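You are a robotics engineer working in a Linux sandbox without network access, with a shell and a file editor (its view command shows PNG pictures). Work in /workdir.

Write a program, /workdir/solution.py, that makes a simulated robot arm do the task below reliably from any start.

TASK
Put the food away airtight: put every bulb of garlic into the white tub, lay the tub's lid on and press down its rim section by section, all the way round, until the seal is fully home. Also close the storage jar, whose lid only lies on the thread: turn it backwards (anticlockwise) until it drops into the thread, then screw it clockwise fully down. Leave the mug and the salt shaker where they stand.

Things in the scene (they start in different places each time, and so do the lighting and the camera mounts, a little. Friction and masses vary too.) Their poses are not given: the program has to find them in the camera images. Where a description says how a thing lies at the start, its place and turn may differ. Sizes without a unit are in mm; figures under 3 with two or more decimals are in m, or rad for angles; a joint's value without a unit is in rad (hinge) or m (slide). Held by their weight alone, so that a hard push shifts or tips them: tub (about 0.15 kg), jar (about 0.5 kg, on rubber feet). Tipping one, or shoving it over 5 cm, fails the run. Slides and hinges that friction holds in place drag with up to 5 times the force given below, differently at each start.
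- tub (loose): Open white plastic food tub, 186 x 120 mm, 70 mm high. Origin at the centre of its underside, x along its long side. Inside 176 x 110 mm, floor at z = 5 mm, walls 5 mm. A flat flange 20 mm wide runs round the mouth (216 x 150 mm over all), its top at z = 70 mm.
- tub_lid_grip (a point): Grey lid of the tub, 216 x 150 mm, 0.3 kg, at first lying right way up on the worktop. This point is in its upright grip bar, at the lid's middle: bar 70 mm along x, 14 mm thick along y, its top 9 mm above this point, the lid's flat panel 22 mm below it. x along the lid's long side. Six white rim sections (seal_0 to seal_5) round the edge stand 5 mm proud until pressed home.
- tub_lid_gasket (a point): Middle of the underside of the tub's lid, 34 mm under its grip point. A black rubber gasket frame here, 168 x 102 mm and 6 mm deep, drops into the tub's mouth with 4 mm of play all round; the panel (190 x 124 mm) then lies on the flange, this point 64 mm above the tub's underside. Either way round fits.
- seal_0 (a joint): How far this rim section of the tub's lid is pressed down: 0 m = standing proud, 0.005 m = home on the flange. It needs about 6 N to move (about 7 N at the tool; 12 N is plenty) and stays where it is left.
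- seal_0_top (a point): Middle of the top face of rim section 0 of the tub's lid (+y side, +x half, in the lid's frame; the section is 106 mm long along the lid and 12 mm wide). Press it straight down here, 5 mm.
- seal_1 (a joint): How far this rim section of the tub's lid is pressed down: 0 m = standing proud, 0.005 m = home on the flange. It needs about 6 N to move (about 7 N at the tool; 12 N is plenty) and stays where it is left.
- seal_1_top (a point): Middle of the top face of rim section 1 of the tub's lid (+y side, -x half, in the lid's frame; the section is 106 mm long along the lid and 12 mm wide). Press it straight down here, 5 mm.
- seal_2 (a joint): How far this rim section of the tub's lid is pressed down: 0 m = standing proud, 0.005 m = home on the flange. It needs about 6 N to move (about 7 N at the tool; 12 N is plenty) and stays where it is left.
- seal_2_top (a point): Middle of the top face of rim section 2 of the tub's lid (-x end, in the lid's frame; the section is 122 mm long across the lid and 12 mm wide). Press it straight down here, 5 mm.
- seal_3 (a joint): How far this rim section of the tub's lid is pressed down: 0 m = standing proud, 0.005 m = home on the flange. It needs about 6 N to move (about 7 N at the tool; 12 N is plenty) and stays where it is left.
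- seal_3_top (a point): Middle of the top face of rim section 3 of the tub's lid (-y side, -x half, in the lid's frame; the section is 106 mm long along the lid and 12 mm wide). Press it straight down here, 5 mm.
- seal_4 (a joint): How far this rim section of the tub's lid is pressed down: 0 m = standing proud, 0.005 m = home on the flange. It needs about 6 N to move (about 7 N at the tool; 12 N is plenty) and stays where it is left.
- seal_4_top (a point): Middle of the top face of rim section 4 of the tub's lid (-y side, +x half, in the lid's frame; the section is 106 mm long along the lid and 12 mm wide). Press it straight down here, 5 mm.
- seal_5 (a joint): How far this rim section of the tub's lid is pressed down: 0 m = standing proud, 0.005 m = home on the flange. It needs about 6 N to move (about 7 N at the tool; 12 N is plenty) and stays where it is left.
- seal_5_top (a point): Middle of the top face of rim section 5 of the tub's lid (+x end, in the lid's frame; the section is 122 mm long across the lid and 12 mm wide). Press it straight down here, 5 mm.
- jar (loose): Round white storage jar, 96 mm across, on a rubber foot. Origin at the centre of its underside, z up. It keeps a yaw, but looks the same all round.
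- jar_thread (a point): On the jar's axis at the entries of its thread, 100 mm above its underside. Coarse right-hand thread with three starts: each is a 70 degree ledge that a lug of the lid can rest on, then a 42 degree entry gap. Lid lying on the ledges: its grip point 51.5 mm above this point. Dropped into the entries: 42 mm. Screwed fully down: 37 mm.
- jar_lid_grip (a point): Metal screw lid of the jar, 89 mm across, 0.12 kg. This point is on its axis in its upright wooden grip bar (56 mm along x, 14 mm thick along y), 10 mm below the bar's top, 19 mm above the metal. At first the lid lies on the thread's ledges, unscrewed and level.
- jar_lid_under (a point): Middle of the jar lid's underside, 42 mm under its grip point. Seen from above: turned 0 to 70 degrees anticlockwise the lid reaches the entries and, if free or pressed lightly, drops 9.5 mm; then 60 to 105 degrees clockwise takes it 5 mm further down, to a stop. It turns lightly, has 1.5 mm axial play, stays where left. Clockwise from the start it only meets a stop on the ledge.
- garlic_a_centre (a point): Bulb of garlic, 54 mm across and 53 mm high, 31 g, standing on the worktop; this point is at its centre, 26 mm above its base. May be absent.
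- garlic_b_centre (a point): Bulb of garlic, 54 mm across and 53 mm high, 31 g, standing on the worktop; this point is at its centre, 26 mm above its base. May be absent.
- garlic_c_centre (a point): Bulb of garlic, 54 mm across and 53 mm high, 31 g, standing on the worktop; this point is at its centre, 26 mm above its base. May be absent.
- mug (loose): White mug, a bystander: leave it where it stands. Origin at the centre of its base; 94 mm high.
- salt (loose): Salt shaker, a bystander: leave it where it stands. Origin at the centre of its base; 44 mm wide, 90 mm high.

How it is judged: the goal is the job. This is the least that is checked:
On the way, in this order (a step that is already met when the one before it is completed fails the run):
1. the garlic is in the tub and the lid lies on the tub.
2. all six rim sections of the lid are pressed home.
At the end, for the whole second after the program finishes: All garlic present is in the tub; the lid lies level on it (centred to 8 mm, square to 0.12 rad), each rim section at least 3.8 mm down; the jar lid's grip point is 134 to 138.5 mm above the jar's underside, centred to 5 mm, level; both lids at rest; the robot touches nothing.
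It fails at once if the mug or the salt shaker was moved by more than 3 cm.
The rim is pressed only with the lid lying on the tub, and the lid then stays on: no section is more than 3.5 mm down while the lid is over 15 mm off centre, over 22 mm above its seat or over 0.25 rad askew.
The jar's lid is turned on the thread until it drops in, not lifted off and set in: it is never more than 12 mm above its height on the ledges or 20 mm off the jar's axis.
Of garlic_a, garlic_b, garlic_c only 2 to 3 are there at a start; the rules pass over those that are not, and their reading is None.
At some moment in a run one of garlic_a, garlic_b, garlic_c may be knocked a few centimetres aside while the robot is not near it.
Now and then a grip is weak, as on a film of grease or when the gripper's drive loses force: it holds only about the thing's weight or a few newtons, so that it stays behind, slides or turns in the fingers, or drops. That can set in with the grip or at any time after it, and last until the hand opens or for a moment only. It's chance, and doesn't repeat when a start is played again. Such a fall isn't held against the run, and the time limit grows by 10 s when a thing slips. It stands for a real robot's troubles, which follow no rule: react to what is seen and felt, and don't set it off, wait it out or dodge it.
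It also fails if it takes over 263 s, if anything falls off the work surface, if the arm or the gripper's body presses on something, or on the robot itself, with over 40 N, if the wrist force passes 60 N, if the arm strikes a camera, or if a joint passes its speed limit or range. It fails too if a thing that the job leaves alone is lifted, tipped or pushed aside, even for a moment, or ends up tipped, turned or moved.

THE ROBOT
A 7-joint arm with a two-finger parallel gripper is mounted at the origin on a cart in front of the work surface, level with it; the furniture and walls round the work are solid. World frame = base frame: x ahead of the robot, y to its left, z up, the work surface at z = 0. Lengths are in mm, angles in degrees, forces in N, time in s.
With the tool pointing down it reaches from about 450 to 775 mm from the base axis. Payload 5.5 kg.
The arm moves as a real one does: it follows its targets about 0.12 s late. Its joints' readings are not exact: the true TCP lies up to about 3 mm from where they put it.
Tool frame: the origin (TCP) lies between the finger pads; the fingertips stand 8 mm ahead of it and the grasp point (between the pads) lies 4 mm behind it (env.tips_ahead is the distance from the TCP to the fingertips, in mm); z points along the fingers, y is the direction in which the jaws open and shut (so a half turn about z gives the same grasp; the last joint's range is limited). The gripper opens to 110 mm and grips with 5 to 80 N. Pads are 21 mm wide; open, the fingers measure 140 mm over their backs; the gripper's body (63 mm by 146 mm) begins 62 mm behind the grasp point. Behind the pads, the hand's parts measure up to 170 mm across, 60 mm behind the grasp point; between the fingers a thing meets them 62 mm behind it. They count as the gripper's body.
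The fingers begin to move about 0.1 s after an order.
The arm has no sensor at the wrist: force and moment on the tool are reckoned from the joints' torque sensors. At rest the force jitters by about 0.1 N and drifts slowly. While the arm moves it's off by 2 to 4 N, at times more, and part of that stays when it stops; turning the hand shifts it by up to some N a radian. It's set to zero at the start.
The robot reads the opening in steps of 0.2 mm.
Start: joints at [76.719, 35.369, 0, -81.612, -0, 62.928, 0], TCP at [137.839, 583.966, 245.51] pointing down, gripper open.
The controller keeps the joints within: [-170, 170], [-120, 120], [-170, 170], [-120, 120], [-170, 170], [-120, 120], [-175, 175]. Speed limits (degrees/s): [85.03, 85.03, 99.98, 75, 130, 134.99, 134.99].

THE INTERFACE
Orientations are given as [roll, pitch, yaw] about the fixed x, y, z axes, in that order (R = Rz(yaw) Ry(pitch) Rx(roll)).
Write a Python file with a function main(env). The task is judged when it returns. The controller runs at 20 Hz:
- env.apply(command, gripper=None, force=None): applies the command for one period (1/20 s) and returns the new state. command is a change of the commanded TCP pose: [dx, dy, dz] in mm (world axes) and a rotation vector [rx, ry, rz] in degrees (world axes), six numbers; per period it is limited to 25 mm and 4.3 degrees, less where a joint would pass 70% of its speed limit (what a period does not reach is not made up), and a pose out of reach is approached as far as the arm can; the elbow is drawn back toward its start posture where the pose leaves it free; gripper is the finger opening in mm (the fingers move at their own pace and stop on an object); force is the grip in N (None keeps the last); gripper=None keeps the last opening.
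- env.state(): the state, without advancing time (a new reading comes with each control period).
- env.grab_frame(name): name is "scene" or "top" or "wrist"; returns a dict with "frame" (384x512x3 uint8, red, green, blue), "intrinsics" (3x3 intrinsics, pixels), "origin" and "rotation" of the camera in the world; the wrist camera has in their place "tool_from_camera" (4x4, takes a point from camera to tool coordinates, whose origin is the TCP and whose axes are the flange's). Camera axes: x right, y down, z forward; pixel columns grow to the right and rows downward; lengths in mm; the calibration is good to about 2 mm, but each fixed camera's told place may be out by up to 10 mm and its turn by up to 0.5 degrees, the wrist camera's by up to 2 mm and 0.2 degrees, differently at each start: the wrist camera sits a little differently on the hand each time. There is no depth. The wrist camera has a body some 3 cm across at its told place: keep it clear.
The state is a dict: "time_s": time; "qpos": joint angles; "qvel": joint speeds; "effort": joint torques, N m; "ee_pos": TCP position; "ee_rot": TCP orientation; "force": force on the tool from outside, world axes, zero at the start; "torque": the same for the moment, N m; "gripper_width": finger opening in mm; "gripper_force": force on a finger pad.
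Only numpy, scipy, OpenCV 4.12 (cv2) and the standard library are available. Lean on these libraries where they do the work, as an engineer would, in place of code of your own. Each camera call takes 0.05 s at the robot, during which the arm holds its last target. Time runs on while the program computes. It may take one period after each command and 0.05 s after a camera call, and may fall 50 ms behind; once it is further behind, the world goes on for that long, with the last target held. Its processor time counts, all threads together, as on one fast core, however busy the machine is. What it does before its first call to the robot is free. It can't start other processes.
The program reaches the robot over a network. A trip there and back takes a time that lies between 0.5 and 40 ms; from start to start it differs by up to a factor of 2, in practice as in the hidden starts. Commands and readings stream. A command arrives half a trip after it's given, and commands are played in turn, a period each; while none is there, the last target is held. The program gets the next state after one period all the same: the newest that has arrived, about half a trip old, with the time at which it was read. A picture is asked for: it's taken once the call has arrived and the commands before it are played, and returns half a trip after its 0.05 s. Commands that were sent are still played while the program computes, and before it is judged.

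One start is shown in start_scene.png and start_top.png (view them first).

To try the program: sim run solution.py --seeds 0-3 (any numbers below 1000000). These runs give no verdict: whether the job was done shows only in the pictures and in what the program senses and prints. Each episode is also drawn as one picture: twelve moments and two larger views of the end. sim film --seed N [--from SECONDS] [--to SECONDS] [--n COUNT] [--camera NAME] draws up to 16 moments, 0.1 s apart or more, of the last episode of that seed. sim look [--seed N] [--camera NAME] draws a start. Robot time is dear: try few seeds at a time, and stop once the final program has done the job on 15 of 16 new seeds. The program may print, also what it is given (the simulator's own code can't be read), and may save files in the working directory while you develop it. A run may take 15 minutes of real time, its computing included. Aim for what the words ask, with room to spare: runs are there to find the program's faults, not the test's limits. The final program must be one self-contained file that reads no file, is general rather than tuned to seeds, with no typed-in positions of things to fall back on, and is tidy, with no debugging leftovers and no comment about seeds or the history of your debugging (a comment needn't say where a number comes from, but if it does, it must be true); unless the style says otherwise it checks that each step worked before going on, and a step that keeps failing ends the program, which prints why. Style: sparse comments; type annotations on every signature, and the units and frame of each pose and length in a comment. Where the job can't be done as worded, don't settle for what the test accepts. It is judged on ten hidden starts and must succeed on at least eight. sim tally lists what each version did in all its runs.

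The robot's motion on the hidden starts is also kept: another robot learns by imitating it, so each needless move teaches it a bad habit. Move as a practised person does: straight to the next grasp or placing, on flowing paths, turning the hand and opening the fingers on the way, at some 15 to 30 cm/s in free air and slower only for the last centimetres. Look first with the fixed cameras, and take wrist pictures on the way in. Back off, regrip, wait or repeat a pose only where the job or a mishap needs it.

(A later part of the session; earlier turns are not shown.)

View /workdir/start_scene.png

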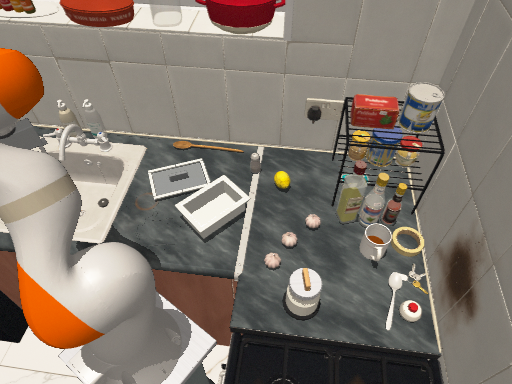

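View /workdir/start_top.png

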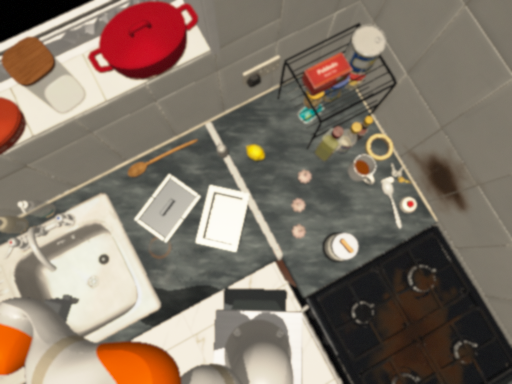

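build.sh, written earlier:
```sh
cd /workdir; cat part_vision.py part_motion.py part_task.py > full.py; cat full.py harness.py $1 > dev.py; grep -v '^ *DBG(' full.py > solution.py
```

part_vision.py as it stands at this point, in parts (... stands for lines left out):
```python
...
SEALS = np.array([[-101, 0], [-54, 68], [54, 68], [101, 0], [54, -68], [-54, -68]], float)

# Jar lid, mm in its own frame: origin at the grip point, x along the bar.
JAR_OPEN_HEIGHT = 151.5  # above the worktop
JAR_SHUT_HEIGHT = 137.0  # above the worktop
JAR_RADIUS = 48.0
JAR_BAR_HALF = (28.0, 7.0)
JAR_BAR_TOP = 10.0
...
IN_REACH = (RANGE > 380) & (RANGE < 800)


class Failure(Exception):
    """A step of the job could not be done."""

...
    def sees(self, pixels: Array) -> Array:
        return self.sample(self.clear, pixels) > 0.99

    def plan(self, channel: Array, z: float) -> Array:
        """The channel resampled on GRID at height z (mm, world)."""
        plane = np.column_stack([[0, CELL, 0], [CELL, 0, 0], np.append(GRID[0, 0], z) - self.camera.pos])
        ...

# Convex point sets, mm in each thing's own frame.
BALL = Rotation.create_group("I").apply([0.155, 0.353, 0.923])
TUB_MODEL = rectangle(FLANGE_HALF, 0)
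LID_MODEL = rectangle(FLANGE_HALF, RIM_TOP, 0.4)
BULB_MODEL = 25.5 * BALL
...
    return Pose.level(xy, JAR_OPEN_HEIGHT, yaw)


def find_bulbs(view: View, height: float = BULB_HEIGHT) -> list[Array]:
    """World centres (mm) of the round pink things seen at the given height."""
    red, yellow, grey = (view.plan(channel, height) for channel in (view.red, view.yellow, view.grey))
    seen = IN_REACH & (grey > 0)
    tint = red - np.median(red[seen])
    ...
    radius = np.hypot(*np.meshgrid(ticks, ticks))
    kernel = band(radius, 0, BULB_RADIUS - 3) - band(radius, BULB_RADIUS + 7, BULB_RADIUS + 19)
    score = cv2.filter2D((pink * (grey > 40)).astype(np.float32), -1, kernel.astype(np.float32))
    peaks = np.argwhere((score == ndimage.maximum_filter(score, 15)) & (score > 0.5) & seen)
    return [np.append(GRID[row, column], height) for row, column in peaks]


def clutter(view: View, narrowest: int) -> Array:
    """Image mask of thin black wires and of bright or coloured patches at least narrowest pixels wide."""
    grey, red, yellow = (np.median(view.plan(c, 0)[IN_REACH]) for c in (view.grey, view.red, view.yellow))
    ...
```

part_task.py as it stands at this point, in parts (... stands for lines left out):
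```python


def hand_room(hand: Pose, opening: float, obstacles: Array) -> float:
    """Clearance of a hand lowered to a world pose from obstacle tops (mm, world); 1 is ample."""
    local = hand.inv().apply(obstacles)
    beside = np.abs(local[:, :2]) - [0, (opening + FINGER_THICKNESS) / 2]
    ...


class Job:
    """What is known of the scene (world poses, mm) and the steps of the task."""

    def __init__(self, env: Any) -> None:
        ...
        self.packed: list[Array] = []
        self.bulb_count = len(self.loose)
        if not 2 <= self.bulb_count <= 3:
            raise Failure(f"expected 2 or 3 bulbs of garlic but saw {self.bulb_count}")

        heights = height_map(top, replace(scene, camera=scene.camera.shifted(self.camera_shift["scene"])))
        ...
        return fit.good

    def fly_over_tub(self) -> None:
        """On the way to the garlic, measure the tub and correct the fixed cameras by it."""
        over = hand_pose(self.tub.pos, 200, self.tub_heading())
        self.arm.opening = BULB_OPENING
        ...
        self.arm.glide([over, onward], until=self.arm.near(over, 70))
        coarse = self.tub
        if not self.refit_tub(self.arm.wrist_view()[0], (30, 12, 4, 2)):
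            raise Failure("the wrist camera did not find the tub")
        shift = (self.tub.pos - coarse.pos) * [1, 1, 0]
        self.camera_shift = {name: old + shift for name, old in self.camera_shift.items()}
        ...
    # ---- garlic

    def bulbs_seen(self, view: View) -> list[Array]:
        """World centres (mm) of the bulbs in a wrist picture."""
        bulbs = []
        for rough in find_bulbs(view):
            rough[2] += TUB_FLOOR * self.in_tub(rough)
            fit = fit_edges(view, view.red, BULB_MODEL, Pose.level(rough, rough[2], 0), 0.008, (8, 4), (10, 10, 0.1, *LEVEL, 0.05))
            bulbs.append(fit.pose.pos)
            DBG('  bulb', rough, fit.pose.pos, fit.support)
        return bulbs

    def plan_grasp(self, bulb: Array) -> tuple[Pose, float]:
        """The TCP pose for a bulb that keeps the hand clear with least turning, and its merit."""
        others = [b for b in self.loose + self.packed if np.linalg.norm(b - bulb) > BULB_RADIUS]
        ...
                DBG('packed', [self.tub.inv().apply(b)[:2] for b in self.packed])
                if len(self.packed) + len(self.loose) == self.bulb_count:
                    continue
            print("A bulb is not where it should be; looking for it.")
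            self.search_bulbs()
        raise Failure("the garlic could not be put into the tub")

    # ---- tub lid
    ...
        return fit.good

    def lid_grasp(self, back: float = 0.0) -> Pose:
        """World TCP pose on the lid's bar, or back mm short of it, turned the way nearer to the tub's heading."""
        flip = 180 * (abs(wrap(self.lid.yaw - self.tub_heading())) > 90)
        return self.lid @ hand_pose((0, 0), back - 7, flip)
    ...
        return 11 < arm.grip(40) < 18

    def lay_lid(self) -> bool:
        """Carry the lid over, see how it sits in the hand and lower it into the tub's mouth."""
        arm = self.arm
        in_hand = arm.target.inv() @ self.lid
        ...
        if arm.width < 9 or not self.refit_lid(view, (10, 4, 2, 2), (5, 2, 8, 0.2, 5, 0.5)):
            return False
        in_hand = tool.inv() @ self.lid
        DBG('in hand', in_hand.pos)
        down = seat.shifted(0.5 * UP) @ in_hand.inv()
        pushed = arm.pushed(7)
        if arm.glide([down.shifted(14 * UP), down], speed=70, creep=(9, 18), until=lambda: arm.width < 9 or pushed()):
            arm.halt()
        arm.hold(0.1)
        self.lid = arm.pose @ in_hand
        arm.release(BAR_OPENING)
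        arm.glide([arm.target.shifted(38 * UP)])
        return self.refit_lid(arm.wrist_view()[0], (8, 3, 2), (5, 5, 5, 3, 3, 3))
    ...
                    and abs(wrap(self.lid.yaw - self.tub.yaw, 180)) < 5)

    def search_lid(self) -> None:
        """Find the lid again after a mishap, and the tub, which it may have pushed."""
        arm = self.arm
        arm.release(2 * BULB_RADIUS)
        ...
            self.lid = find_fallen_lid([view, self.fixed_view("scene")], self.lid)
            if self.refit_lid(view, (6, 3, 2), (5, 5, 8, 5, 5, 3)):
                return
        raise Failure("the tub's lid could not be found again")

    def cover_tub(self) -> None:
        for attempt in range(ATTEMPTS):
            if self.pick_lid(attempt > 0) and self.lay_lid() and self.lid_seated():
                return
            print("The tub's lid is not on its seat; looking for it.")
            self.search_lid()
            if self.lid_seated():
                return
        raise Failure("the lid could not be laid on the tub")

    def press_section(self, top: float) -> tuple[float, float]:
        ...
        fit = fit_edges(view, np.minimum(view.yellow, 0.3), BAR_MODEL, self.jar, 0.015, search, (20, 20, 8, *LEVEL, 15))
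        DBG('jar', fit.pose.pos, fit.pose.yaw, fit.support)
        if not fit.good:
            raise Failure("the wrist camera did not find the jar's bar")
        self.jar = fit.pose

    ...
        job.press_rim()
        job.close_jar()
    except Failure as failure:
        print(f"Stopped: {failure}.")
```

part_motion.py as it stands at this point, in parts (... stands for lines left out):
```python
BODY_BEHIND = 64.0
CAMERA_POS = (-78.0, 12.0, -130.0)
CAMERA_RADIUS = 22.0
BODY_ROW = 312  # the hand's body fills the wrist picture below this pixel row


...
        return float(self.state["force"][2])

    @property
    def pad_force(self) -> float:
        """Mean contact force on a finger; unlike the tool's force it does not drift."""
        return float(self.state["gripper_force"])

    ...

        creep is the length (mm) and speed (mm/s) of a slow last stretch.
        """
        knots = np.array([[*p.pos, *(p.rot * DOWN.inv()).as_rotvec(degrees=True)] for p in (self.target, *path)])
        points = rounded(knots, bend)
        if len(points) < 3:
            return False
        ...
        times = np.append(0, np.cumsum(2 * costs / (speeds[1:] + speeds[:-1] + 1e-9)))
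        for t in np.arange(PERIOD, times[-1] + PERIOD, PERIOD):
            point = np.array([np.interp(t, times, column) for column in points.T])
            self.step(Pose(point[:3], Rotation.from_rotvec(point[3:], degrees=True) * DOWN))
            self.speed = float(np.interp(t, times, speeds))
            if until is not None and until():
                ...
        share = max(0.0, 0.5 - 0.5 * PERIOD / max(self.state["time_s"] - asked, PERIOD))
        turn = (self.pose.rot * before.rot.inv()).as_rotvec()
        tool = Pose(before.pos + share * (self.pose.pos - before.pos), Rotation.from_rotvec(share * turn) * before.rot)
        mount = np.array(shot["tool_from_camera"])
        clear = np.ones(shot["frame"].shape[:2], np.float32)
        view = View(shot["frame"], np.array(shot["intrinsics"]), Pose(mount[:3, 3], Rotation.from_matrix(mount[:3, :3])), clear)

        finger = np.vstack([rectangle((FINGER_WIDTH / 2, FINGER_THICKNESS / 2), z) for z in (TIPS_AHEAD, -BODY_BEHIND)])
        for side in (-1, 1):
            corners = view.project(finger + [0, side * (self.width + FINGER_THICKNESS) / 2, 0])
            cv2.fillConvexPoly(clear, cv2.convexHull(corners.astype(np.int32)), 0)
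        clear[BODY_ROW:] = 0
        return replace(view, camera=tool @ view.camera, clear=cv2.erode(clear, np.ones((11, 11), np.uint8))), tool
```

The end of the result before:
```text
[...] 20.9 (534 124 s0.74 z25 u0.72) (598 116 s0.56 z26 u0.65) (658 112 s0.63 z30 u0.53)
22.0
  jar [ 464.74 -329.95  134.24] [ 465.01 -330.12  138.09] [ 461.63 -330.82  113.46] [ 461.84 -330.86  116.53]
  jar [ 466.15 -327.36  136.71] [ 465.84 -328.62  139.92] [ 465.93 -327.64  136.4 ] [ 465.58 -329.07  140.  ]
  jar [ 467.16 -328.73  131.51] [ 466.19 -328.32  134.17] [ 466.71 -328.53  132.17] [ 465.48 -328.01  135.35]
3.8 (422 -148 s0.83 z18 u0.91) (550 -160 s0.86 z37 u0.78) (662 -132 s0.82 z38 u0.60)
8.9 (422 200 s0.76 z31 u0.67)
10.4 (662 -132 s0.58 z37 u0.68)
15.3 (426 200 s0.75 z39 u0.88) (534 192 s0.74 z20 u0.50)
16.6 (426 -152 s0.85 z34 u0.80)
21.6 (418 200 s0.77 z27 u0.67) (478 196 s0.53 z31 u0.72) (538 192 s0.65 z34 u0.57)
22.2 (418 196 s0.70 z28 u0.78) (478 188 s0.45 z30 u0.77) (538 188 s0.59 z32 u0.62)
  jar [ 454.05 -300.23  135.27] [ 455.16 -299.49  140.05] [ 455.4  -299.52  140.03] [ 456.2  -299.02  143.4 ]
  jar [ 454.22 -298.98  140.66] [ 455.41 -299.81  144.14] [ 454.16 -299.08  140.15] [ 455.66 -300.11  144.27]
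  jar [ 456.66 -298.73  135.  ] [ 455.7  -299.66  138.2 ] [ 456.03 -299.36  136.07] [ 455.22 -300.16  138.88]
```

```bash
cd /workdir; python3 - <<'E'
s=open('part_vision.py').read()
s=s.replace('''def find_bulbs(view: View, height: float = BULB_HEIGHT) -> list[Array]:
    """World centres (mm) of the round pink things seen at the given height."""
    red, yellow, grey = (view.plan(channel, height) for channel in (view.red, view.yellow, view.grey))''','''def find_bulbs(view: View, threshold: float = 0.55) -> list[Array]:
    """Rough world centres (mm) of the round pink things on the worktop, the clearest first."""
    red, yellow, grey = (view.plan(channel, BULB_HEIGHT) for channel in (view.red, view.yellow, view.grey))''')
a=s.index("    peaks = np.argwhere((score =="); b=s.index("def clutter")
s=s[:a]+'''    bulbs = []
    while (score * seen).max() > threshold:
        xy = GRID.reshape(-1, 2)[(score * seen).argmax()]
        bulbs.append(np.append(xy, BULB_HEIGHT))
        seen &= np.hypot(GRID[..., 0] - xy[0], GRID[..., 1] - xy[1]) > 40
    return bulbs


'''+s[b:]
s=s.replace('''    def plan(self, channel''','''    def without(self, points: Array) -> View:
        """The view with a convex body, given by world points (mm), masked out."""
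        hidden = np.zeros(self.clear.shape, np.uint8)
        cv2.fillConvexPoly(hidden, cv2.convexHull(self.project(points).astype(np.int32)), 1)
        return replace(self, clear=self.clear * (1 - hidden))

    def plan(self, channel''')
s=s.replace("TUB_MODEL = rectangle(FLANGE_HALF, 0)","TUB_MODEL = rectangle(FLANGE_HALF, 0, 0.4)")
s=s.replace("JAR_SHUT_HEIGHT = 137.0  # above the worktop\n","JAR_ENTERED_HEIGHT = 142.0\nJAR_SHUT_HEIGHT = 137.0\n").replace("JAR_OPEN_HEIGHT = 151.5  # above the worktop","JAR_OPEN_HEIGHT = 151.5  # this and the next two are above the worktop")
s=s.replace("    Failure(Exception)","XX")
open('part_vision.py','w').write(s)

s=open('part_motion.py').read()
a=s.index('        mount = np.array(shot')
s=s[:a]+'''        mount = np.array(shot["tool_from_camera"])
        clear = np.ones(shot["frame"].shape[:2], np.float32)
        clear[BODY_ROW:] = 0
        view = View(shot["frame"], np.array(shot["intrinsics"]), tool @ Pose(mount[:3, 3], Rotation.from_matrix(mount[:3, :3])), clear)
        half = (FINGER_WIDTH / 2 + 2.5, FINGER_THICKNESS / 2 + 2.5)
        finger = np.vstack([rectangle(half, z) for z in (TIPS_AHEAD, -BODY_BEHIND)])
        for side in (-1, 1):
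            view = view.without(tool.apply(finger + [0, side * (self.width + FINGER_THICKNESS) / 2, 0]))
        return view, tool
'''
s=s.replace("BODY_ROW = 312","BODY_ROW = 308")
s=s.replace('''        knots = np.array([[*p.pos, *(p.rot * DOWN.inv()).as_rotvec(degrees=True)] for p in (self.target, *path)])
''','''        # Turns are measured from the radial heading, so no move passes through the wrist's limit.
        radial = hand_pose((0, 0), 0, azimuth(self.target.pos)).rot
        knots = np.array([[*p.pos, *(p.rot * radial.inv()).as_rotvec(degrees=True)] for p in (self.target, *path)])
''').replace("degrees=True) * DOWN))","degrees=True) * radial))")
s=s.replace('''    @property
    def pad_force''','''    @property
    def wrist_angle(self) -> float:
        """The last joint; it grows as the hand turns clockwise."""
        return float(self.state["qpos"][6])

    @property
    def pad_force''')
open('part_motion.py','w').write(s)
E
cat > part_task.py <<'E'


# ---------------------------------------------------------------- the job

ATTEMPTS = 4
TRAVEL_HEIGHT = 140.0  # mm, TCP over the worktop
BULB_OPENING = 76.0  # mm
BAR_OPENING = 40.0  # mm
CAGE_OPENING = 17.0  # mm; 3 more than the jar's bar
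WRIST_LIMIT = 163.0  # degrees
LEVEL = (0.05, 0.05)  # degrees of slack about x and y for a thing that stands level


def ring(centre: Array, radius: float, height: float) -> Array:
    """Points (mm, world) round the top of an upright cylinder."""
    angles = np.linspace(0, 2 * np.pi, 32, endpoint=False)
    return np.column_stack([centre[0] + radius * np.cos(angles), centre[1] + radius * np.sin(angles), np.full(32, height)])


def hand_room(hand: Pose, opening: float, obstacles: Array) -> float:
    """Clearance of a hand lowered to a world pose from obstacle tops (mm, world); 1 is ample."""
    local = hand.inv().apply(obstacles)
    beside = np.abs(local[:, :2]) - [0, (opening + FINGER_THICKNESS) / 2]
    fingers = np.maximum(box_distance(beside, (FINGER_WIDTH / 2, FINGER_THICKNESS / 2)), local[:, 2] - TIPS_AHEAD)
    body = np.maximum(box_distance(local, BODY_HALF), local[:, 2] + BODY_BEHIND)
    camera = np.maximum(np.linalg.norm(local[:, :2] - CAMERA_POS[:2], axis=1), local[:, 2] - CAMERA_POS[2])
    return float(min(fingers.min() / 16, body.min() / 20, (camera.min() - CAMERA_RADIUS) / 35, 1.0))


def apart(point: Array, others: Sequence[Array]) -> bool:
    """Whether a bulb's centre (mm, world) is none of the others."""
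    return all(np.linalg.norm(point[:2] - other[:2]) > 32 for other in others)


class Job:
    """What is known of the scene (world poses, mm) and the steps of the task."""

    def __init__(self, env: Any) -> None:
        self.arm = Arm(env)
        top, scene = self.arm.fixed_view("top"), self.arm.fixed_view("scene")
        tub, self.lid = find_tub_and_lid(top)
        self.tub, from_aside = (fit_edges(view, view.grey, TUB_MODEL, tub, 8, (35, 14, 6), (30, 30, 0.1, *LEVEL, 5)).pose
                                for view in (top, scene))
        self.camera_shift = {"top": np.zeros(3), "scene": self.tub.pos - from_aside.pos}
        self.height_error = 0.0  # mm to add to heights seen by the wrist camera
        self.jar = find_jar(top)
        self.loose = find_bulbs(top)[:3]
        self.packed: list[Array] = []
        self.bulb_count = len(self.loose)
        if self.bulb_count < 2:
            raise Failure(f"expected 2 or 3 bulbs of garlic but saw {self.bulb_count}")

        heights = height_map(top, replace(scene, camera=scene.camera.shifted(self.camera_shift["scene"])))
        points = np.column_stack([GRID[heights > 0], heights[heights > 0]])
        unknown = cdist(points[:, :2], np.array(self.loose)[:, :2]).min(1) > BULB_RADIUS + 18
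        for frame in (self.tub, self.lid):
            unknown &= box_distance(frame.inv().apply(points), FLANGE_HALF) > 20
        self.clutter = points[unknown]

    def fixed_view(self, name: str) -> View:
        view = self.arm.fixed_view(name)
        return replace(view, camera=view.camera.shifted(self.camera_shift[name]))

    # ---- tub

    def tub_heading(self) -> float:
        radial = azimuth(self.tub.pos)
        return radial + wrap(self.tub.yaw - radial, 180)

    def in_tub(self, point: Array) -> bool:
        return bool(box_distance(self.tub.inv().apply(point), MOUTH_HALF) < 0)

    def clear_of_flange(self, points: Array, gap: float) -> Array:
        """Level shift (mm, world) that leaves points beside the tub gap mm outside its flange."""
        local = self.tub.inv().apply(points)
        distances = box_distance(local, FLANGE_HALF)
        nearest = local[distances.argmin(), :2]
        outward = np.sign(nearest) * np.maximum(np.abs(nearest) - FLANGE_HALF + 20, 0)
        return self.tub.rot.apply([*outward, 0]) * max(gap - distances.min(), 0) / max(np.linalg.norm(outward), 1)

    def refit_tub(self, view: View, search: Sequence[float] = (12, 5, 2)) -> bool:
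        fit = fit_edges(view, view.grey, TUB_MODEL, self.tub, 4, search, (20, 20, 1, *LEVEL, 5))
        DBG('tub', fit.pose.pos, fit.pose.yaw, fit.support)
        if fit.good:
            self.tub = fit.pose
        return fit.good

    def fly_over_tub(self) -> None:
        """On the way to the garlic, measure the tub and correct the fixed cameras by it."""
        arm, coarse = self.arm, self.tub
        over = hand_pose(self.tub.pos, 200, self.tub_heading())
        onward = hand_pose(np.mean(self.loose, 0), TRAVEL_HEIGHT, self.tub_heading())
        arm.opening = BULB_OPENING
        arm.glide([over, onward], until=arm.near(over, 60))
        if not self.refit_tub(arm.wrist_view()[0], (30, 12, 4, 2)):
            arm.glide([over])
            if not self.refit_tub(arm.wrist_view()[0], (40, 20, 8, 3)):
                raise Failure("the wrist camera did not find the tub")
        shift = (self.tub.pos - coarse.pos) * [1, 1, 0]
        self.camera_shift = {name: old + shift for name, old in self.camera_shift.items()}
        self.lid, self.jar = self.lid.shifted(shift), self.jar.shifted(shift)
        self.loose = [bulb + shift for bulb in self.loose]
        self.clutter = self.clutter + shift

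    # ---- garlic

    def bulbs_seen(self, view: View) -> list[Array]:
        """World centres (mm) of the bulbs in a wrist picture."""
        bulbs: list[Array] = []
        for rough in find_bulbs(view, 0.35):
            guess = Pose.level(rough, BULB_HEIGHT + TUB_FLOOR * self.in_tub(rough), 0)
            fit = fit_edges(view, view.red, BULB_MODEL, guess, 0.008, (10, 4), (10, 10, 0.1, *LEVEL, 0.05))
            DBG('  bulb', rough, fit.pose.pos, fit.support)
            if fit.support > 0.35 and apart(fit.pose.pos, bulbs):
                bulbs.append(fit.pose.pos)
        return bulbs

    def travel_height(self, start: Array, end: Array) -> float:
        """TCP height (mm) for a level move between two world points."""
        past_jar = cdist(np.linspace(start[:2], end[:2], 30), [self.jar.pos[:2]]).min() < JAR_RADIUS + 35
        return TRAVEL_HEIGHT + 70 * past_jar

    def plan_grasp(self, bulb: Array, opening: float) -> tuple[Pose, float]:
        """The world TCP pose for a bulb that keeps the hand clear with least turning, and its merit."""
        others = [other for other in self.loose + self.packed if apart(other, [bulb])]
        obstacles = np.vstack([self.clutter[np.linalg.norm(self.clutter[:, :2] - bulb[:2], axis=1) < 150],
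                               ring(self.jar.pos, JAR_RADIUS, JAR_OPEN_HEIGHT + JAR_METAL_TOP),
                               ring(self.jar.pos, JAR_BAR_HALF[0], JAR_OPEN_HEIGHT + JAR_BAR_TOP),
                               *(self.tub.apply(along(rectangle(FLANGE_HALF, 0, inset), 30)) for inset in (0, 10, 20)),
                               *(ring(other, BULB_RADIUS, 2 * BULB_HEIGHT) for other in others)])
        centre = bulb if self.in_tub(bulb) else bulb + self.clear_of_flange(bulb[None], 17)
        turns = np.arange(-110, 111, 10)
        grasps = [hand_pose(centre, bulb[2] - 2, self.tub_heading() + turn) for turn in turns]
        merits = np.array([hand_room(grasp, opening, obstacles) for grasp in grasps]) - np.abs(turns) / 300
        return grasps[merits.argmax()], float(merits.max())

    def free_spot(self) -> tuple[Pose, float]:
        """World TCP pose for the next bulb, toward an end of the tub if it fits, and the gap (mm) it leaves."""
        reach = 57 if self.bulb_count > 2 else 42
        offsets = np.arange(reach, -reach - 1, -1)
        spots = Pose.level(self.tub.pos, 0, self.tub_heading()).apply(offsets[:, None] * [1, 0, 0])
        gaps = np.full(len(spots), 20.0)
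        for bulb in self.packed:
            gaps = np.minimum(gaps, np.linalg.norm(spots[:, :2] - bulb[:2], axis=1) - 2 * BULB_RADIUS)
        best = np.argmax(gaps + 0.01 * np.abs(offsets))
        return hand_pose(spots[best], TUB_FLOOR + BULB_HEIGHT - 0.5, self.tub_heading()), float(gaps[best])

    def next_bulb(self) -> tuple[Array, float]:
        """The bulb to pick (mm, world) and the opening for it: a loose one, unless one in the tub is in the way."""
        if self.free_spot()[1] < -9:
            stray = min(self.packed, key=lambda bulb: abs(self.tub.inv().apply(bulb)[0]))
            if self.plan_grasp(stray, 2 * BULB_RADIUS + 8)[1] > 0.05:
                return stray, 2 * BULB_RADIUS + 8
        return max(self.loose, key=lambda bulb: self.plan_grasp(bulb, BULB_OPENING)[1]), BULB_OPENING

    def pick_bulb(self, bulb: Array, opening: float) -> bool:
        arm = self.arm
        grasp = self.plan_grasp(bulb, opening)[0]
        height = self.travel_height(arm.target.pos, bulb)
        above = at_height(grasp, height)
        arm.opening = opening
        rise = [at_height(arm.target, height)] if arm.target.pos[2] < height - 30 else []
        arm.glide([*rise, above, grasp], until=arm.near(above, 55))
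        seen = [other for other in self.bulbs_seen(arm.wrist_view()[0]) if self.in_tub(other) == self.in_tub(bulb)]
        self.loose = [other for other in self.loose if other is not bulb]
        self.packed = [other for other in self.packed if other is not bulb]
        if not seen or cdist([bulb], seen).min() > 75:
            return False
        bulb = seen.pop(cdist([bulb], seen).argmin())
        self.loose = [next((new for new in seen if np.linalg.norm(new - old) < 50), old) for old in self.loose]

        grasp, merit = self.plan_grasp(bulb, opening)
        DBG('grasp', grasp.pos, azimuth(-grasp.rot.as_matrix()[:,0]), merit)
        if np.linalg.norm(grasp.pos[:2]) > MAX_REACH:
            raise Failure("a bulb of garlic lies out of reach")
        if arm.glide([at_height(grasp, height), grasp], creep=(25, 90), until=arm.pushed(9)):
            arm.halt()
            return False
        return 40 < arm.grip(15) < 62

    def place_bulb(self) -> bool:
        arm = self.arm
        start, held, spot = arm.target, arm.width, self.free_spot()[0]
        path = []
        if not self.in_tub(start.pos):
            aside = self.clear_of_flange(start.pos[None], BULB_RADIUS + 6)
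            path = [start.shifted(aside + 10 * UP)] if aside.any() else []
        height = self.travel_height(start.pos, spot.pos)
        path += [at_height(path[0] if path else start, height), at_height(spot, height), spot]
        pushed = arm.pushed(9)
        if arm.glide(path, creep=(25, 80), until=lambda: arm.width < 35 or pushed()):
            arm.halt()
        arm.hold(0.1)
        if arm.width < 35:
            return False
        arm.release(held + 9)
        return True

    def check_packed(self) -> bool:
        """Leave the tub, curving toward the next pick, and count the bulbs in it on the way."""
        arm = self.arm
        up = at_height(arm.target, TRAVEL_HEIGHT + 15)
        toward = np.mean(self.loose, 0) if self.loose else self.lid.pos
        arm.glide([up, at_height(Pose(toward, up.rot), up.pos[2])], bend=45, until=lambda: arm.target.pos[2] > TRAVEL_HEIGHT)
        view = arm.wrist_view()[0]
        self.refit_tub(view)
        seen = [bulb for bulb in self.bulbs_seen(view) if self.in_tub(bulb)]
        hidden = [bulb for bulb in self.packed
                  if apart(bulb, seen) and not view.sees(view.project(ring(bulb, BULB_RADIUS, bulb[2]))[None]).all()]
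        self.packed = seen + hidden
        DBG('packed', len(hidden), *[self.tub.inv().apply(b)[:2] for b in self.packed])
        return len(self.packed) + len(self.loose) == self.bulb_count

    def search_bulbs(self) -> None:
        """Find every bulb again after a mishap, from further off each time."""
        arm = self.arm
        arm.opening = min(arm.opening + 60, BULB_OPENING) if arm.opening == 0 else arm.opening
        vantages = [at_height(arm.target, 190)] + [hand_pose(p.pos, 230, self.tub_heading()) for p in (self.tub, self.lid)]
        for number, vantage in enumerate(vantages):
            arm.glide([vantage])
            arm.opening = BULB_OPENING
            arm.hold(0.3)
            view = arm.wrist_view()[0]
            seen = self.bulbs_seen(view)
            if number < 2 and self.in_tub(vantage.pos):
                self.refit_tub(view)
                self.packed = [bulb for bulb in seen if self.in_tub(bulb)]
            self.loose = [bulb for bulb in seen if not self.in_tub(bulb)]
            for name in ("scene", "top"):
                if len(self.packed) + len(self.loose) < self.bulb_count:
                    self.loose += [bulb for bulb in find_bulbs(self.fixed_view(name))
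                                   if box_distance(self.tub.inv().apply(bulb), FLANGE_HALF) > 0 and apart(bulb, self.loose)]
            DBG('search', number, self.packed, self.loose)
            if len(self.packed) + len(self.loose) == self.bulb_count:
                return
        raise Failure(f"found {len(self.packed) + len(self.loose)} of the {self.bulb_count} bulbs of garlic")

    def pack_garlic(self) -> None:
        for _ in range(self.bulb_count + 2 * ATTEMPTS):
            if not (self.pick_bulb(*self.next_bulb()) and self.place_bulb() and self.check_packed()):
                print("A bulb is not where it should be; looking for it.")
                self.search_bulbs()
            if not self.loose:
                return
        raise Failure("the garlic could not be put into the tub")

    # ---- tub lid

    def refit_lid(self, view: View, search: Sequence[float], slack: Sequence[float]) -> bool:
        fit = fit_edges(view, view.grey, LID_MODEL, self.lid, 4, search, slack)
        DBG('lid', fit.pose.pos, fit.pose.yaw, fit.pose.tilt, fit.support)
        if fit.good:
            self.lid = fit.pose
        return fit.good

    def lid_bulk(self) -> Array:
        """World corners (mm) of a box that holds the lid's panel and rim with a margin."""
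        return self.lid.apply(np.vstack([rectangle(FLANGE_HALF, z, -4) for z in (RIM_TOP, -LID_GRIP_HEIGHT)]))

    def lid_grasp(self, back: float = 0.0) -> Pose:
        """World TCP pose on the lid's bar, or back mm short of it, turned the way nearer to the tub's heading."""
        flip = 180 * (abs(wrap(self.lid.yaw - self.tub_heading())) > 90)
        return self.lid @ hand_pose((0, 0), back - 6, flip)

    def pick_lid(self, measured: bool) -> bool:
        arm = self.arm
        arm.opening = BAR_OPENING
        if not measured:
            above = self.lid_grasp(125)
            arm.glide([above, self.lid_grasp()], until=arm.near(above, 40))
            if not self.refit_lid(arm.wrist_view()[0], (20, 8, 3, 2), (20, 20, 2, *LEVEL, 8)):
                return False
        back = np.clip(0.8 * (arm.target.pos[2] - self.lid.pos[2]), 40, 110)
        if arm.glide([self.lid_grasp(back), self.lid_grasp()], creep=(30, 80), until=arm.pushed(9)):
            arm.halt()
            return False
        # A light grip lets the bar slide if the lid lands on the flange.
        return 11 < arm.grip(15) < 18

    def lid_seat(self) -> Pose:
        """World pose of the lid lying on the tub."""
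        return Pose.level(self.tub.pos, self.tub.pos[2] - TUB_HEIGHT + LID_SEATED_HEIGHT,
                          self.lid.yaw + wrap(self.tub.yaw - self.lid.yaw, 180))

    def lay_lid(self, disturbed: bool) -> bool:
        """Carry the lid over, see how it sits in the hand and lower it into the tub's mouth."""
        arm = self.arm
        in_hand = arm.target.inv() @ self.lid  # the lid's pose in the tool frame
        down = self.lid_seat() @ in_hand.inv()
        aside = np.zeros(3)
        if self.lid.pos[2] < TUB_HEIGHT and self.lid.tilt < 10:
            aside = self.clear_of_flange(self.lid.apply(along(rectangle(FLANGE_HALF, 0), 30)), 3)
        path = [arm.target.shifted(aside + 10 * UP)] if aside.any() else []
        lifted = Pose.level(self.lid.pos + aside, LID_SEATED_HEIGHT + 55 + self.lid.tilt, self.lid.yaw)
        path += [lifted @ in_hand.inv(), down.shifted(55 * UP), down]
        over_tub = arm.near(down, 32)
        arm.glide(path, speed=220, bend=35, creep=(35, 70),
                  until=lambda: arm.width < 9 or (arm.near(down, 32)() and descending()))
        view, tool = arm.wrist_view()
        self.lid = tool @ in_hand
        if arm.width < 9 or not self.refit_lid(view, (10, 4, 2, 2), (5, 2, 8, 0.2, 5, 0.5)):
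            return False
        in_hand = tool.inv() @ self.lid
        DBG('in hand', in_hand.pos)

        down = self.lid_seat().shifted(2 * UP) @ in_hand.inv()
        pushed = arm.pushed(7)
        if arm.glide([down.shifted(12 * UP), down], speed=70, creep=(7, 18), until=lambda: arm.width < 9 or pushed()):
            arm.halt()
        arm.hold(0.1)
        self.lid = arm.pose @ in_hand
        arm.release(BAR_OPENING)
        arm.glide([arm.target.shifted(38 * UP)])
        return self.refit_lid(arm.wrist_view()[0], (8, 3, 2), (5, 5, 5, 3, 3, 3))

    def lid_seated(self) -> bool:
        error = self.lid_seat().inv() @ self.lid
        DBG('seated', error.pos, error.tilt, error.yaw)
        return bool(np.all(np.abs(error.pos) < (6, 6, 3.5)) and error.tilt < 1.3 and abs(error.yaw) < 5)

    def search_lid(self) -> None:
        """Find the lid again after a mishap, and the tub, which it may have pushed."""
        arm = self.arm
        arm.release(BAR_OPENING)
        for height in (210, 270):
            arm.glide([hand_pose(arm.target.pos, height, arm.heading)])
            arm.hold(0.3)
            view = arm.wrist_view()[0]
            self.lid = find_fallen_lid([view, self.fixed_view("scene")], self.lid)
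            if self.refit_lid(view, (6, 3, 2), (5, 5, 8, 5, 5, 3)):
                self.refit_tub(view.without(self.lid_bulk()), (25, 10, 4, 2))
                return
        raise Failure("the tub's lid could not be found again")

    def cover_tub(self) -> None:
        for attempt in range(ATTEMPTS):
            if self.pick_lid(attempt > 0) and self.lay_lid(attempt > 0) and self.lid_seated():
                return
            print("The tub's lid is not on its seat; looking for it.")
            self.search_lid()
            if self.lid_seated():
                return
        raise Failure("the lid could not be laid on the tub")

    def press_section(self, top: float, doubt: float) -> tuple[float, bool]:
        """Press straight down, ever more slowly, until the section meets its stop.

        top is the TCP height (mm, world) of first touch, which may be doubt mm lower.
        Returns that height as felt and whether the section went home.
        """
        arm = self.arm
        touched, limit = False, 7.5
        while (left := arm.pose.pos[2] - top + SEAL_TRAVEL) > -2 - doubt and arm.pad_force < limit + 20 * (left > 2):
            arm.nudge(-np.clip(0.16 * left, 0.07, 0.6))
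            if arm.pad_force > 1 and not touched:
                touched, top = True, max(arm.pose.pos[2] + 0.25, top - doubt)
            if arm.pose.pos[2] > top - 3:
                limit = np.clip(arm.pad_force + 1.5, limit, 20)
        DBG('press', top, arm.pose.pos[2], SEAL_TRAVEL - left, limit, arm.pad_force)
        return top, touched and -1.5 < left < 0.8

    def press_rim(self) -> None:
        arm = self.arm
        arm.opening, arm.grip_force = 0.0, 20.0
        heading = self.tub_heading()
        lid = Pose.level(self.lid.pos, self.lid.pos[2], heading + wrap(self.lid.yaw - heading, 180))
        expected = lid.pos[2] + RIM_TOP + TIPS_AHEAD
        top, doubt = expected, 3.5
        for number, seal in enumerate(SEALS):
            for _ in range(ATTEMPTS):
                start = hand_pose(lid.apply([*seal, 0]), top + doubt + 1.2, heading)
                clear = max(arm.target.pos[2], top + 16)
                arm.glide([at_height(arm.target, clear), at_height(start, clear), start], bend=20, creep=(3, 30))
                (top, home), doubt = self.press_section(top, doubt), 0.8
                if home:
                    break
            else:
                raise Failure(f"section {number + 1} of the rim did not go home")
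        self.height_error = top - expected

    # ---- jar

    def refit_jar(self, search: Sequence[float]) -> bool:
        view = self.arm.wrist_view()[0]
        lowered = self.jar.shifted(-self.height_error * UP)
        fit = fit_edges(view, np.minimum(view.yellow, 0.3), BAR_MODEL, lowered, 0.015, search, (20, 20, 8, *LEVEL, 15))
        DBG('jar', fit.pose.pos + self.height_error * UP, fit.pose.yaw, fit.support)
        if fit.good:
            self.jar = fit.pose.shifted(self.height_error * UP)
        return fit.good

    def straddle_bar(self) -> None:
        """Bring the fingers down either side of the jar's bar, loosely, so that the lid can sink between them."""
        arm = self.arm
        middle = azimuth(self.jar.pos) + 32  # leaves the wrist most room for the turns to come
        heading = middle + wrap(self.jar.yaw - middle, 180)

        def over(z: float) -> Pose:
            return hand_pose(self.jar.pos, z, heading + wrap(self.jar.yaw - heading, 180))

        arm.opening = BAR_OPENING
        rise = at_height(arm.target, max(TRAVEL_HEIGHT, arm.target.pos[2]))
        arm.glide([rise, over(245), over(180)], until=arm.near(over(245), 35))
        self.refit_jar((25, 10, 4, 2))
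        arm.glide([over(225), over(150)], speed=150, bend=30, until=lambda: arm.target.pos[2] < 190)
        if not self.refit_jar((12, 4, 2)):
            raise Failure("the wrist camera did not find the jar's bar")
        arm.opening = 26.0
        arm.glide([over(177), over(JAR_OPEN_HEIGHT + JAR_METAL_TOP + TIPS_AHEAD + 5)], speed=150, creep=(6, 40))
        arm.opening = CAGE_OPENING

    def turn_back(self) -> bool:
        """Turn anticlockwise, fingertips resting on the lid; True once it has fallen away under them."""
        arm = self.arm
        floor = arm.target.pos[2] - 9
        while arm.pad_force < 0.3 or arm.width > CAGE_OPENING + 1:
            if arm.target.pos[2] < floor or arm.pad_force > 8:
                return arm.pad_force < 0.3
            arm.nudge(-0.25)
        arm.halt()
        ledge, turned, rate = arm.pose.pos[2], 0.0, 0.0
        DBG('touch', ledge)
        while turned < 125 and arm.wrist_angle > -WRIST_LIMIT:
            free = arm.pad_force < 0.7
            if free and arm.pose.pos[2] < ledge - 0.7:
                DBG('back', turned)
                return True
            rate = min(rate + 0.5, 1.2 if free else 2.5)
            arm.nudge(-0.14 if free else float(np.clip(0.015 * (arm.pad_force - 2.5), -0.04, 0.1)), rate)
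            turned += rate
        return False

    def screw_down(self) -> bool:
        """Turn clockwise, sinking with the lid; True when the thread's stop is felt."""
        arm = self.arm
        floor = JAR_ENTERED_HEIGHT + JAR_METAL_TOP + TIPS_AHEAD + 4
        turned, rate, stiff = 0.0, 0.0, 0
        while stiff < 3 and turned < 150 and arm.wrist_angle < WRIST_LIMIT:
            rate = min(rate + 0.5, 1.0 if stiff else 3.0 if turned < 65 else 2.0)
            arm.nudge(-0.3 * (arm.target.pos[2] > floor and arm.pad_force < 1), -rate)
            turned += rate
            stiff = stiff + 1 if arm.pad_force > 1.8 and turned > 15 else 0
        DBG('screw', turned, stiff, arm.pad_force, arm.wrist_angle)
        return stiff == 3

    def close_jar(self) -> None:
        arm = self.arm
        shut = None  # height (mm) at which the camera should see the lid once it is down
        for attempt in range(ATTEMPTS):
            self.straddle_bar()
            on_ledges = self.jar.pos[2] > (JAR_OPEN_HEIGHT + JAR_ENTERED_HEIGHT) / 2
            if shut is None:
                shut = self.jar.pos[2] - (JAR_OPEN_HEIGHT if on_ledges else JAR_ENTERED_HEIGHT) + JAR_SHUT_HEIGHT
            entered = not on_ledges or self.turn_back()
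            tight = entered and self.screw_down()
            self.jar = Pose.level(self.jar.pos, shut if tight else self.jar.pos[2] - 5, arm.heading + 8 * entered)
            arm.release(BAR_OPENING)
            arm.glide([at_height(arm.target, 195)])
            if self.refit_jar((12, 4, 2)) and tight and self.jar.pos[2] < shut + 2 + attempt:
                return
            print("The jar's lid is not down yet; taking it again.")
        raise Failure("the jar's lid could not be screwed down")


def main(env: Any) -> None:
    cv2.setNumThreads(1)
    try:
        job = Job(env)
        job.fly_over_tub()
        job.pack_garlic()
        job.cover_tub()
        job.press_rim()
        job.close_jar()
    except Failure as failure:
        print(f"Stopped: {failure}.")
    else:
        print("Done: the garlic is sealed in the tub and the jar is shut.")
E
python3 - <<'E'
s=open('/workdir/part_task.py').read()
s=s.replace('''        path += [lifted @ in_hand.inv(), down.shifted(55 * UP), down]
        over_tub = arm.near(down, 32)
        arm.glide(path, speed=220, bend=35, creep=(35, 70),
                  until=lambda: arm.width < 9 or (arm.near(down, 32)() and descending()))
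        view, tool = arm.wrist_view()
''','''        path += [lifted @ in_hand.inv(), down.shifted(55 * UP)]
        if disturbed:
            arm.glide(path, speed=220, bend=35, until=lambda: arm.width < 9)
        else:
            over_tub = arm.near(down, 32)
            arm.glide([*path, down], speed=220, bend=35, creep=(35, 70), until=lambda: arm.width < 9 or over_tub())
        view, tool = arm.wrist_view()
''').replace('''        DBG('in hand', in_hand.pos)
''','''        DBG('in hand', in_hand.pos)
        if disturbed:
            scene = self.fixed_view("scene").without(self.lid_bulk())
            fit = fit_edges(scene, scene.grey, TUB_MODEL, self.tub, 8, (20, 10, 6), (20, 20, 0.1, *LEVEL, 5))
            DBG('scene tub', fit.pose.pos, fit.pose.yaw, fit.support)
            if fit.good and np.abs(fit.pose.apply(TUB_MODEL) - self.tub.apply(TUB_MODEL)).max() > 3.5:
                self.tub = fit.pose
''').replace("WRIST_LIMIT = 163.0  # degrees\n","WRIST_LIMIT = 163.0  # degrees\nMAX_REACH = 785.0  # mm from the base axis\n")
s=s.replace("        arm.opening = min(arm.opening + 60, BULB_OPENING) if arm.opening == 0 else arm.opening\n","        arm.opening = 2 * BULB_RADIUS + 6\n")
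open('/workdir/part_task.py','w').write(s)
E
sh build.sh; sim run dev.py --seeds 7-10 | grep -v "  bulb"
```

```text
seed 7: stopped at 25.32 s: the force at the wrist passed 60 N (25.32 s, 0.24 s of it while the program computed)
  peaks (forces smoothed over 0.04 s; joint_speed as a share of its limit): {'wrist_N': 61.04, 'joint_speed': 0.63}
  printed:
    2.66 tub [455.81  79.43  70.86] -6.6 1.0
    3.48 grasp [ 453.58 -112.76   24.  ] -36.6 0.44
    7.84 tub [456.6   78.91  70.57] -6.56 0.9
    7.84 packed 0 [43.51  1.32]
    8.76 grasp [ 539.29 -157.11   24.  ] 63.44 0.41
    13.47 tub [456.2   78.85  69.81] -6.51 1.0
    13.47 packed 0 [-42.36   1.  ] [41.44  1.34]
    14.43 lid [523.37 298.77  34.57] -42.48 0.0 0.99
    17.69 lid [457.14  83.06 134.05] -7.13 0.07 0.83
    17.69 in hand [ 0.25  0.69 -5.42]
    19.36 lid [455.89  78.88  97.72] -6.53 0.11 0.87
    19.36 seated [-0.32 -0.   -0.09] 0.11 -0.01
    23.57 press 88.22 84.69 3.53 7.5 14.39
seed 8: stopped at 31.93 s: the force at the wrist passed 60 N (31.93 s, 1.65 s of it while the program computed)
  peaks (forces smoothed over 0.04 s; joint_speed as a share of its limit): {'wrist_N': 60.86, 'joint_speed': 0.45}
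  printed:
    2.58 tub [444.06 103.29  71.19] 6.29 0.94
    4.00 grasp [ 640.49 -155.42   24.  ] 6.29 1.0
    8.82 tub [445.21 102.09  70.09] 6.29 0.83
    8.82 packed 0 [44.64  2.85]
    9.73 grasp [ 558.52 -155.76   24.01] 6.29 1.0
    14.54 tub [445.24 101.85  69.78] 6.16 0.89
    14.54 packed 0 [-40.39   1.73] [42.17  2.65]
    15.66 lid [521.6  326.79  34.46] -24.98 0.0 0.97
    The tub's lid is not on its seat; looking for it.
    18.84 lid [522.08 327.96  34.49] -25.04 0.3 1.0
    18.84 tub [443.53 105.09  70.48] 6.68 1.0
    18.84 seated [103.95 212.22 -63.99] 0.3 -31.72
    24.00 lid [444.38 109.51 152.83] 6.09 0.02 0.85
    24.00 in hand [ 0.35  0.86 -5.44]
    24.00 scene tub [441.53 104.21  70.48] 7.44 0.91
    26.13 lid [443.52 104.69  97.24] 6.64 0.61 0.86
    26.13 seated [-0.06 -0.39 -1.24] 0.61 -0.05
    30.09 press 87.74 84.7 3.04 9.37 17.02
seed 9: ran (50.72 s, 0.28 s of it while the program computed)
  peaks (forces smoothed over 0.04 s; joint_speed as a share of its limit): {'wrist_N': 18.32, 'joint_speed': 0.46}
  printed:
    2.84 tub [577.27 128.74  71.12] 5.82 0.98
    3.86 grasp [ 541.72 -116.81   24.  ] 5.82 1.0
    8.53 tub [576.58 129.48  71.21] 6.06 1.0
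    8.53 packed 0 [57.79 -1.84]
    9.33 grasp [ 669.66 -106.34   24.  ] 6.06 1.0
    13.99 tub [576.65 128.74  71.98] 6.03 0.97
    13.99 packed 0 [-56.84  -0.3 ] [55.57 -1.64]
    14.86 grasp [ 432.78 -119.52   24.  ] 6.03 1.0
    19.57 tub [576.46 129.68  71.34] 5.95 1.0
    19.57 packed 0 [-54.96  -0.74] [57.17 -1.57] [-0.84 -0.76]
    20.53 lid [460.33 377.4   34.34] 55.33 0.01 0.99
    23.89 lid [573.73 132.59 136.69] 6.73 0.32 0.91
    23.89 in hand [ 0.95 -0.71 -5.69]
    25.56 lid [576.38 129.86  98.2 ] 5.94 0.24 0.9
    25.56 seated [-0.06  0.19 -1.14] 0.24 -0.01
    28.18 press 91.95 86.81 5.14 7.61 8.4
    30.12 press 92.07 86.96 5.11 7.61 8.55
    32.27 press 92.33 87.28 5.05 7.61 7.67
    34.27 press 92.58 87.4 5.18 7.61 7.91
    36.38 press 92.61 87.28 5.33 7.61 8.45
    38.67 press 92.09 86.95 5.14 7.61 7.71
    40.52 jar [ 485.72 -350.12  141.59] 47.25 1.0
    40.98 jar [ 485.63 -349.79  140.69] 46.32 1.0
    42.04 screw 18.5 3 4.39 -67.64
    42.84 jar [ 485.91 -349.28  142.43] 37.59 1.0
    The jar's lid is not down yet; taking it again.
    43.16 jar [ 485.98 -349.4   142.54] 37.72 1.0
    43.58 jar [ 485.82 -349.86  140.7 ] 37.78 1.0
    44.63 screw 18.5 3 5.14 -60.2
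    45.43 jar [ 485.53 -349.25  142.39] 29.08 1.0
    The jar's lid is not down yet; taking it again.
    45.74 jar [ 485.65 -349.31  142.87] 29.21 1.0
    46.16 jar [ 485.39 -349.76  140.31] 29.27 1.0
    48.33 screw 74.5 3 2.43 -1.76
    49.17 jar [ 485.34 -347.76  136.78] -36.42 1.0
    Done: the garlic is sealed in the tub and the jar is shut.
    log 3330_411
seed 10: ran (47.46 s, 0.27 s of it while the program computed)
  peaks (forces smoothed over 0.04 s; joint_speed as a share of its limit): {'wrist_N': 20.1, 'joint_speed': 0.54}
  printed:
    3.03 tub [518.82  10.91  69.54] -8.33 1.0
    3.64 grasp [ 426.66 -113.55   24.  ] 31.67 0.76
    8.00 tub [520.14  10.19  68.71] -8.53 0.92
    8.00 packed 0 [40.64  2.35]
    8.71 grasp [ 538.87 -108.09   24.  ] 71.47 0.7
    13.82 tub [519.72   9.8   69.24] -8.46 1.0
    13.82 packed 0 [-43.     3.08] [38.24  2.49]
    14.88 lid [425.88 309.48  33.19] -34.48 0.0 0.99
    18.50 lid [517.8   14.97 133.24] -8.8 0.02 0.9
    18.50 in hand [ 0.97  1.53 -5.14]
    20.17 lid [519.51  10.04  96.4 ] -8.47 0.28 0.9
    20.17 seated [-0.24  0.21 -0.84] 0.28 -0.01
    22.73 press 91.93 86.66 5.27 7.61 9.37
    24.78 press 91.98 86.79 5.2 7.5 8.17
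    26.93 press 92.18 87.12 5.05 7.61 7.69
    28.88 press 92.36 87.23 5.14 7.58 7.8
    30.93 press 92.4 87.07 5.33 7.61 7.84
    33.23 press 91.89 86.77 5.12 7.61 9.2
    34.83 jar [ 520.99 -253.83  144.63] -94.61 1.0
    35.35 jar [ 521.41 -254.88  142.82] -94.51 1.0
    36.42 screw 21.5 3 3.16 -90.17
    37.22 jar [ 519.93 -254.45  142.91] 73.38 1.0
    The jar's lid is not down yet; taking it again.
    37.52 jar [ 519.98 -254.7   142.63] 73.31 1.0
    37.93 jar [ 520.11 -255.14  142.74] 73.47 1.0
    39.04 screw 21.5 3 3.92 -82.2
    39.84 jar [ 519.16 -253.69  142.7 ] 61.62 1.0
    The jar's lid is not down yet; taking it again.
    40.15 jar [ 519.25 -253.79  142.72] 61.55 1.0
    40.56 jar [ 519.26 -254.31  142.96] 61.68 1.0
    41.62 screw 18.5 3 1.82 -74.53
    42.42 jar [ 519.44 -253.15  142.31] 51.27 1.0
    The jar's lid is not down yet; taking it again.
    42.73 jar [ 519.46 -253.28  142.26] 51.25 1.0
    43.15 jar [ 519.45 -253.59  141.98] 51.37 1.0
    45.07 screw 69.5 3 4.04 -19.81
    45.92 jar [ 521.29 -251.34  138.32] -6.83 1.0
    Done: the garlic is sealed in the tub and the jar is shut.
    log 3458_376
seed 7 drawn, picture: /workdir/pics/film_25_7.png
seed 8 drawn, picture: /workdir/pics/film_25_8.png
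seed 9 drawn, picture: /workdir/pics/film_25_9.png
seed 10 drawn, picture: /workdir/pics/film_25_10.png
4 run
```

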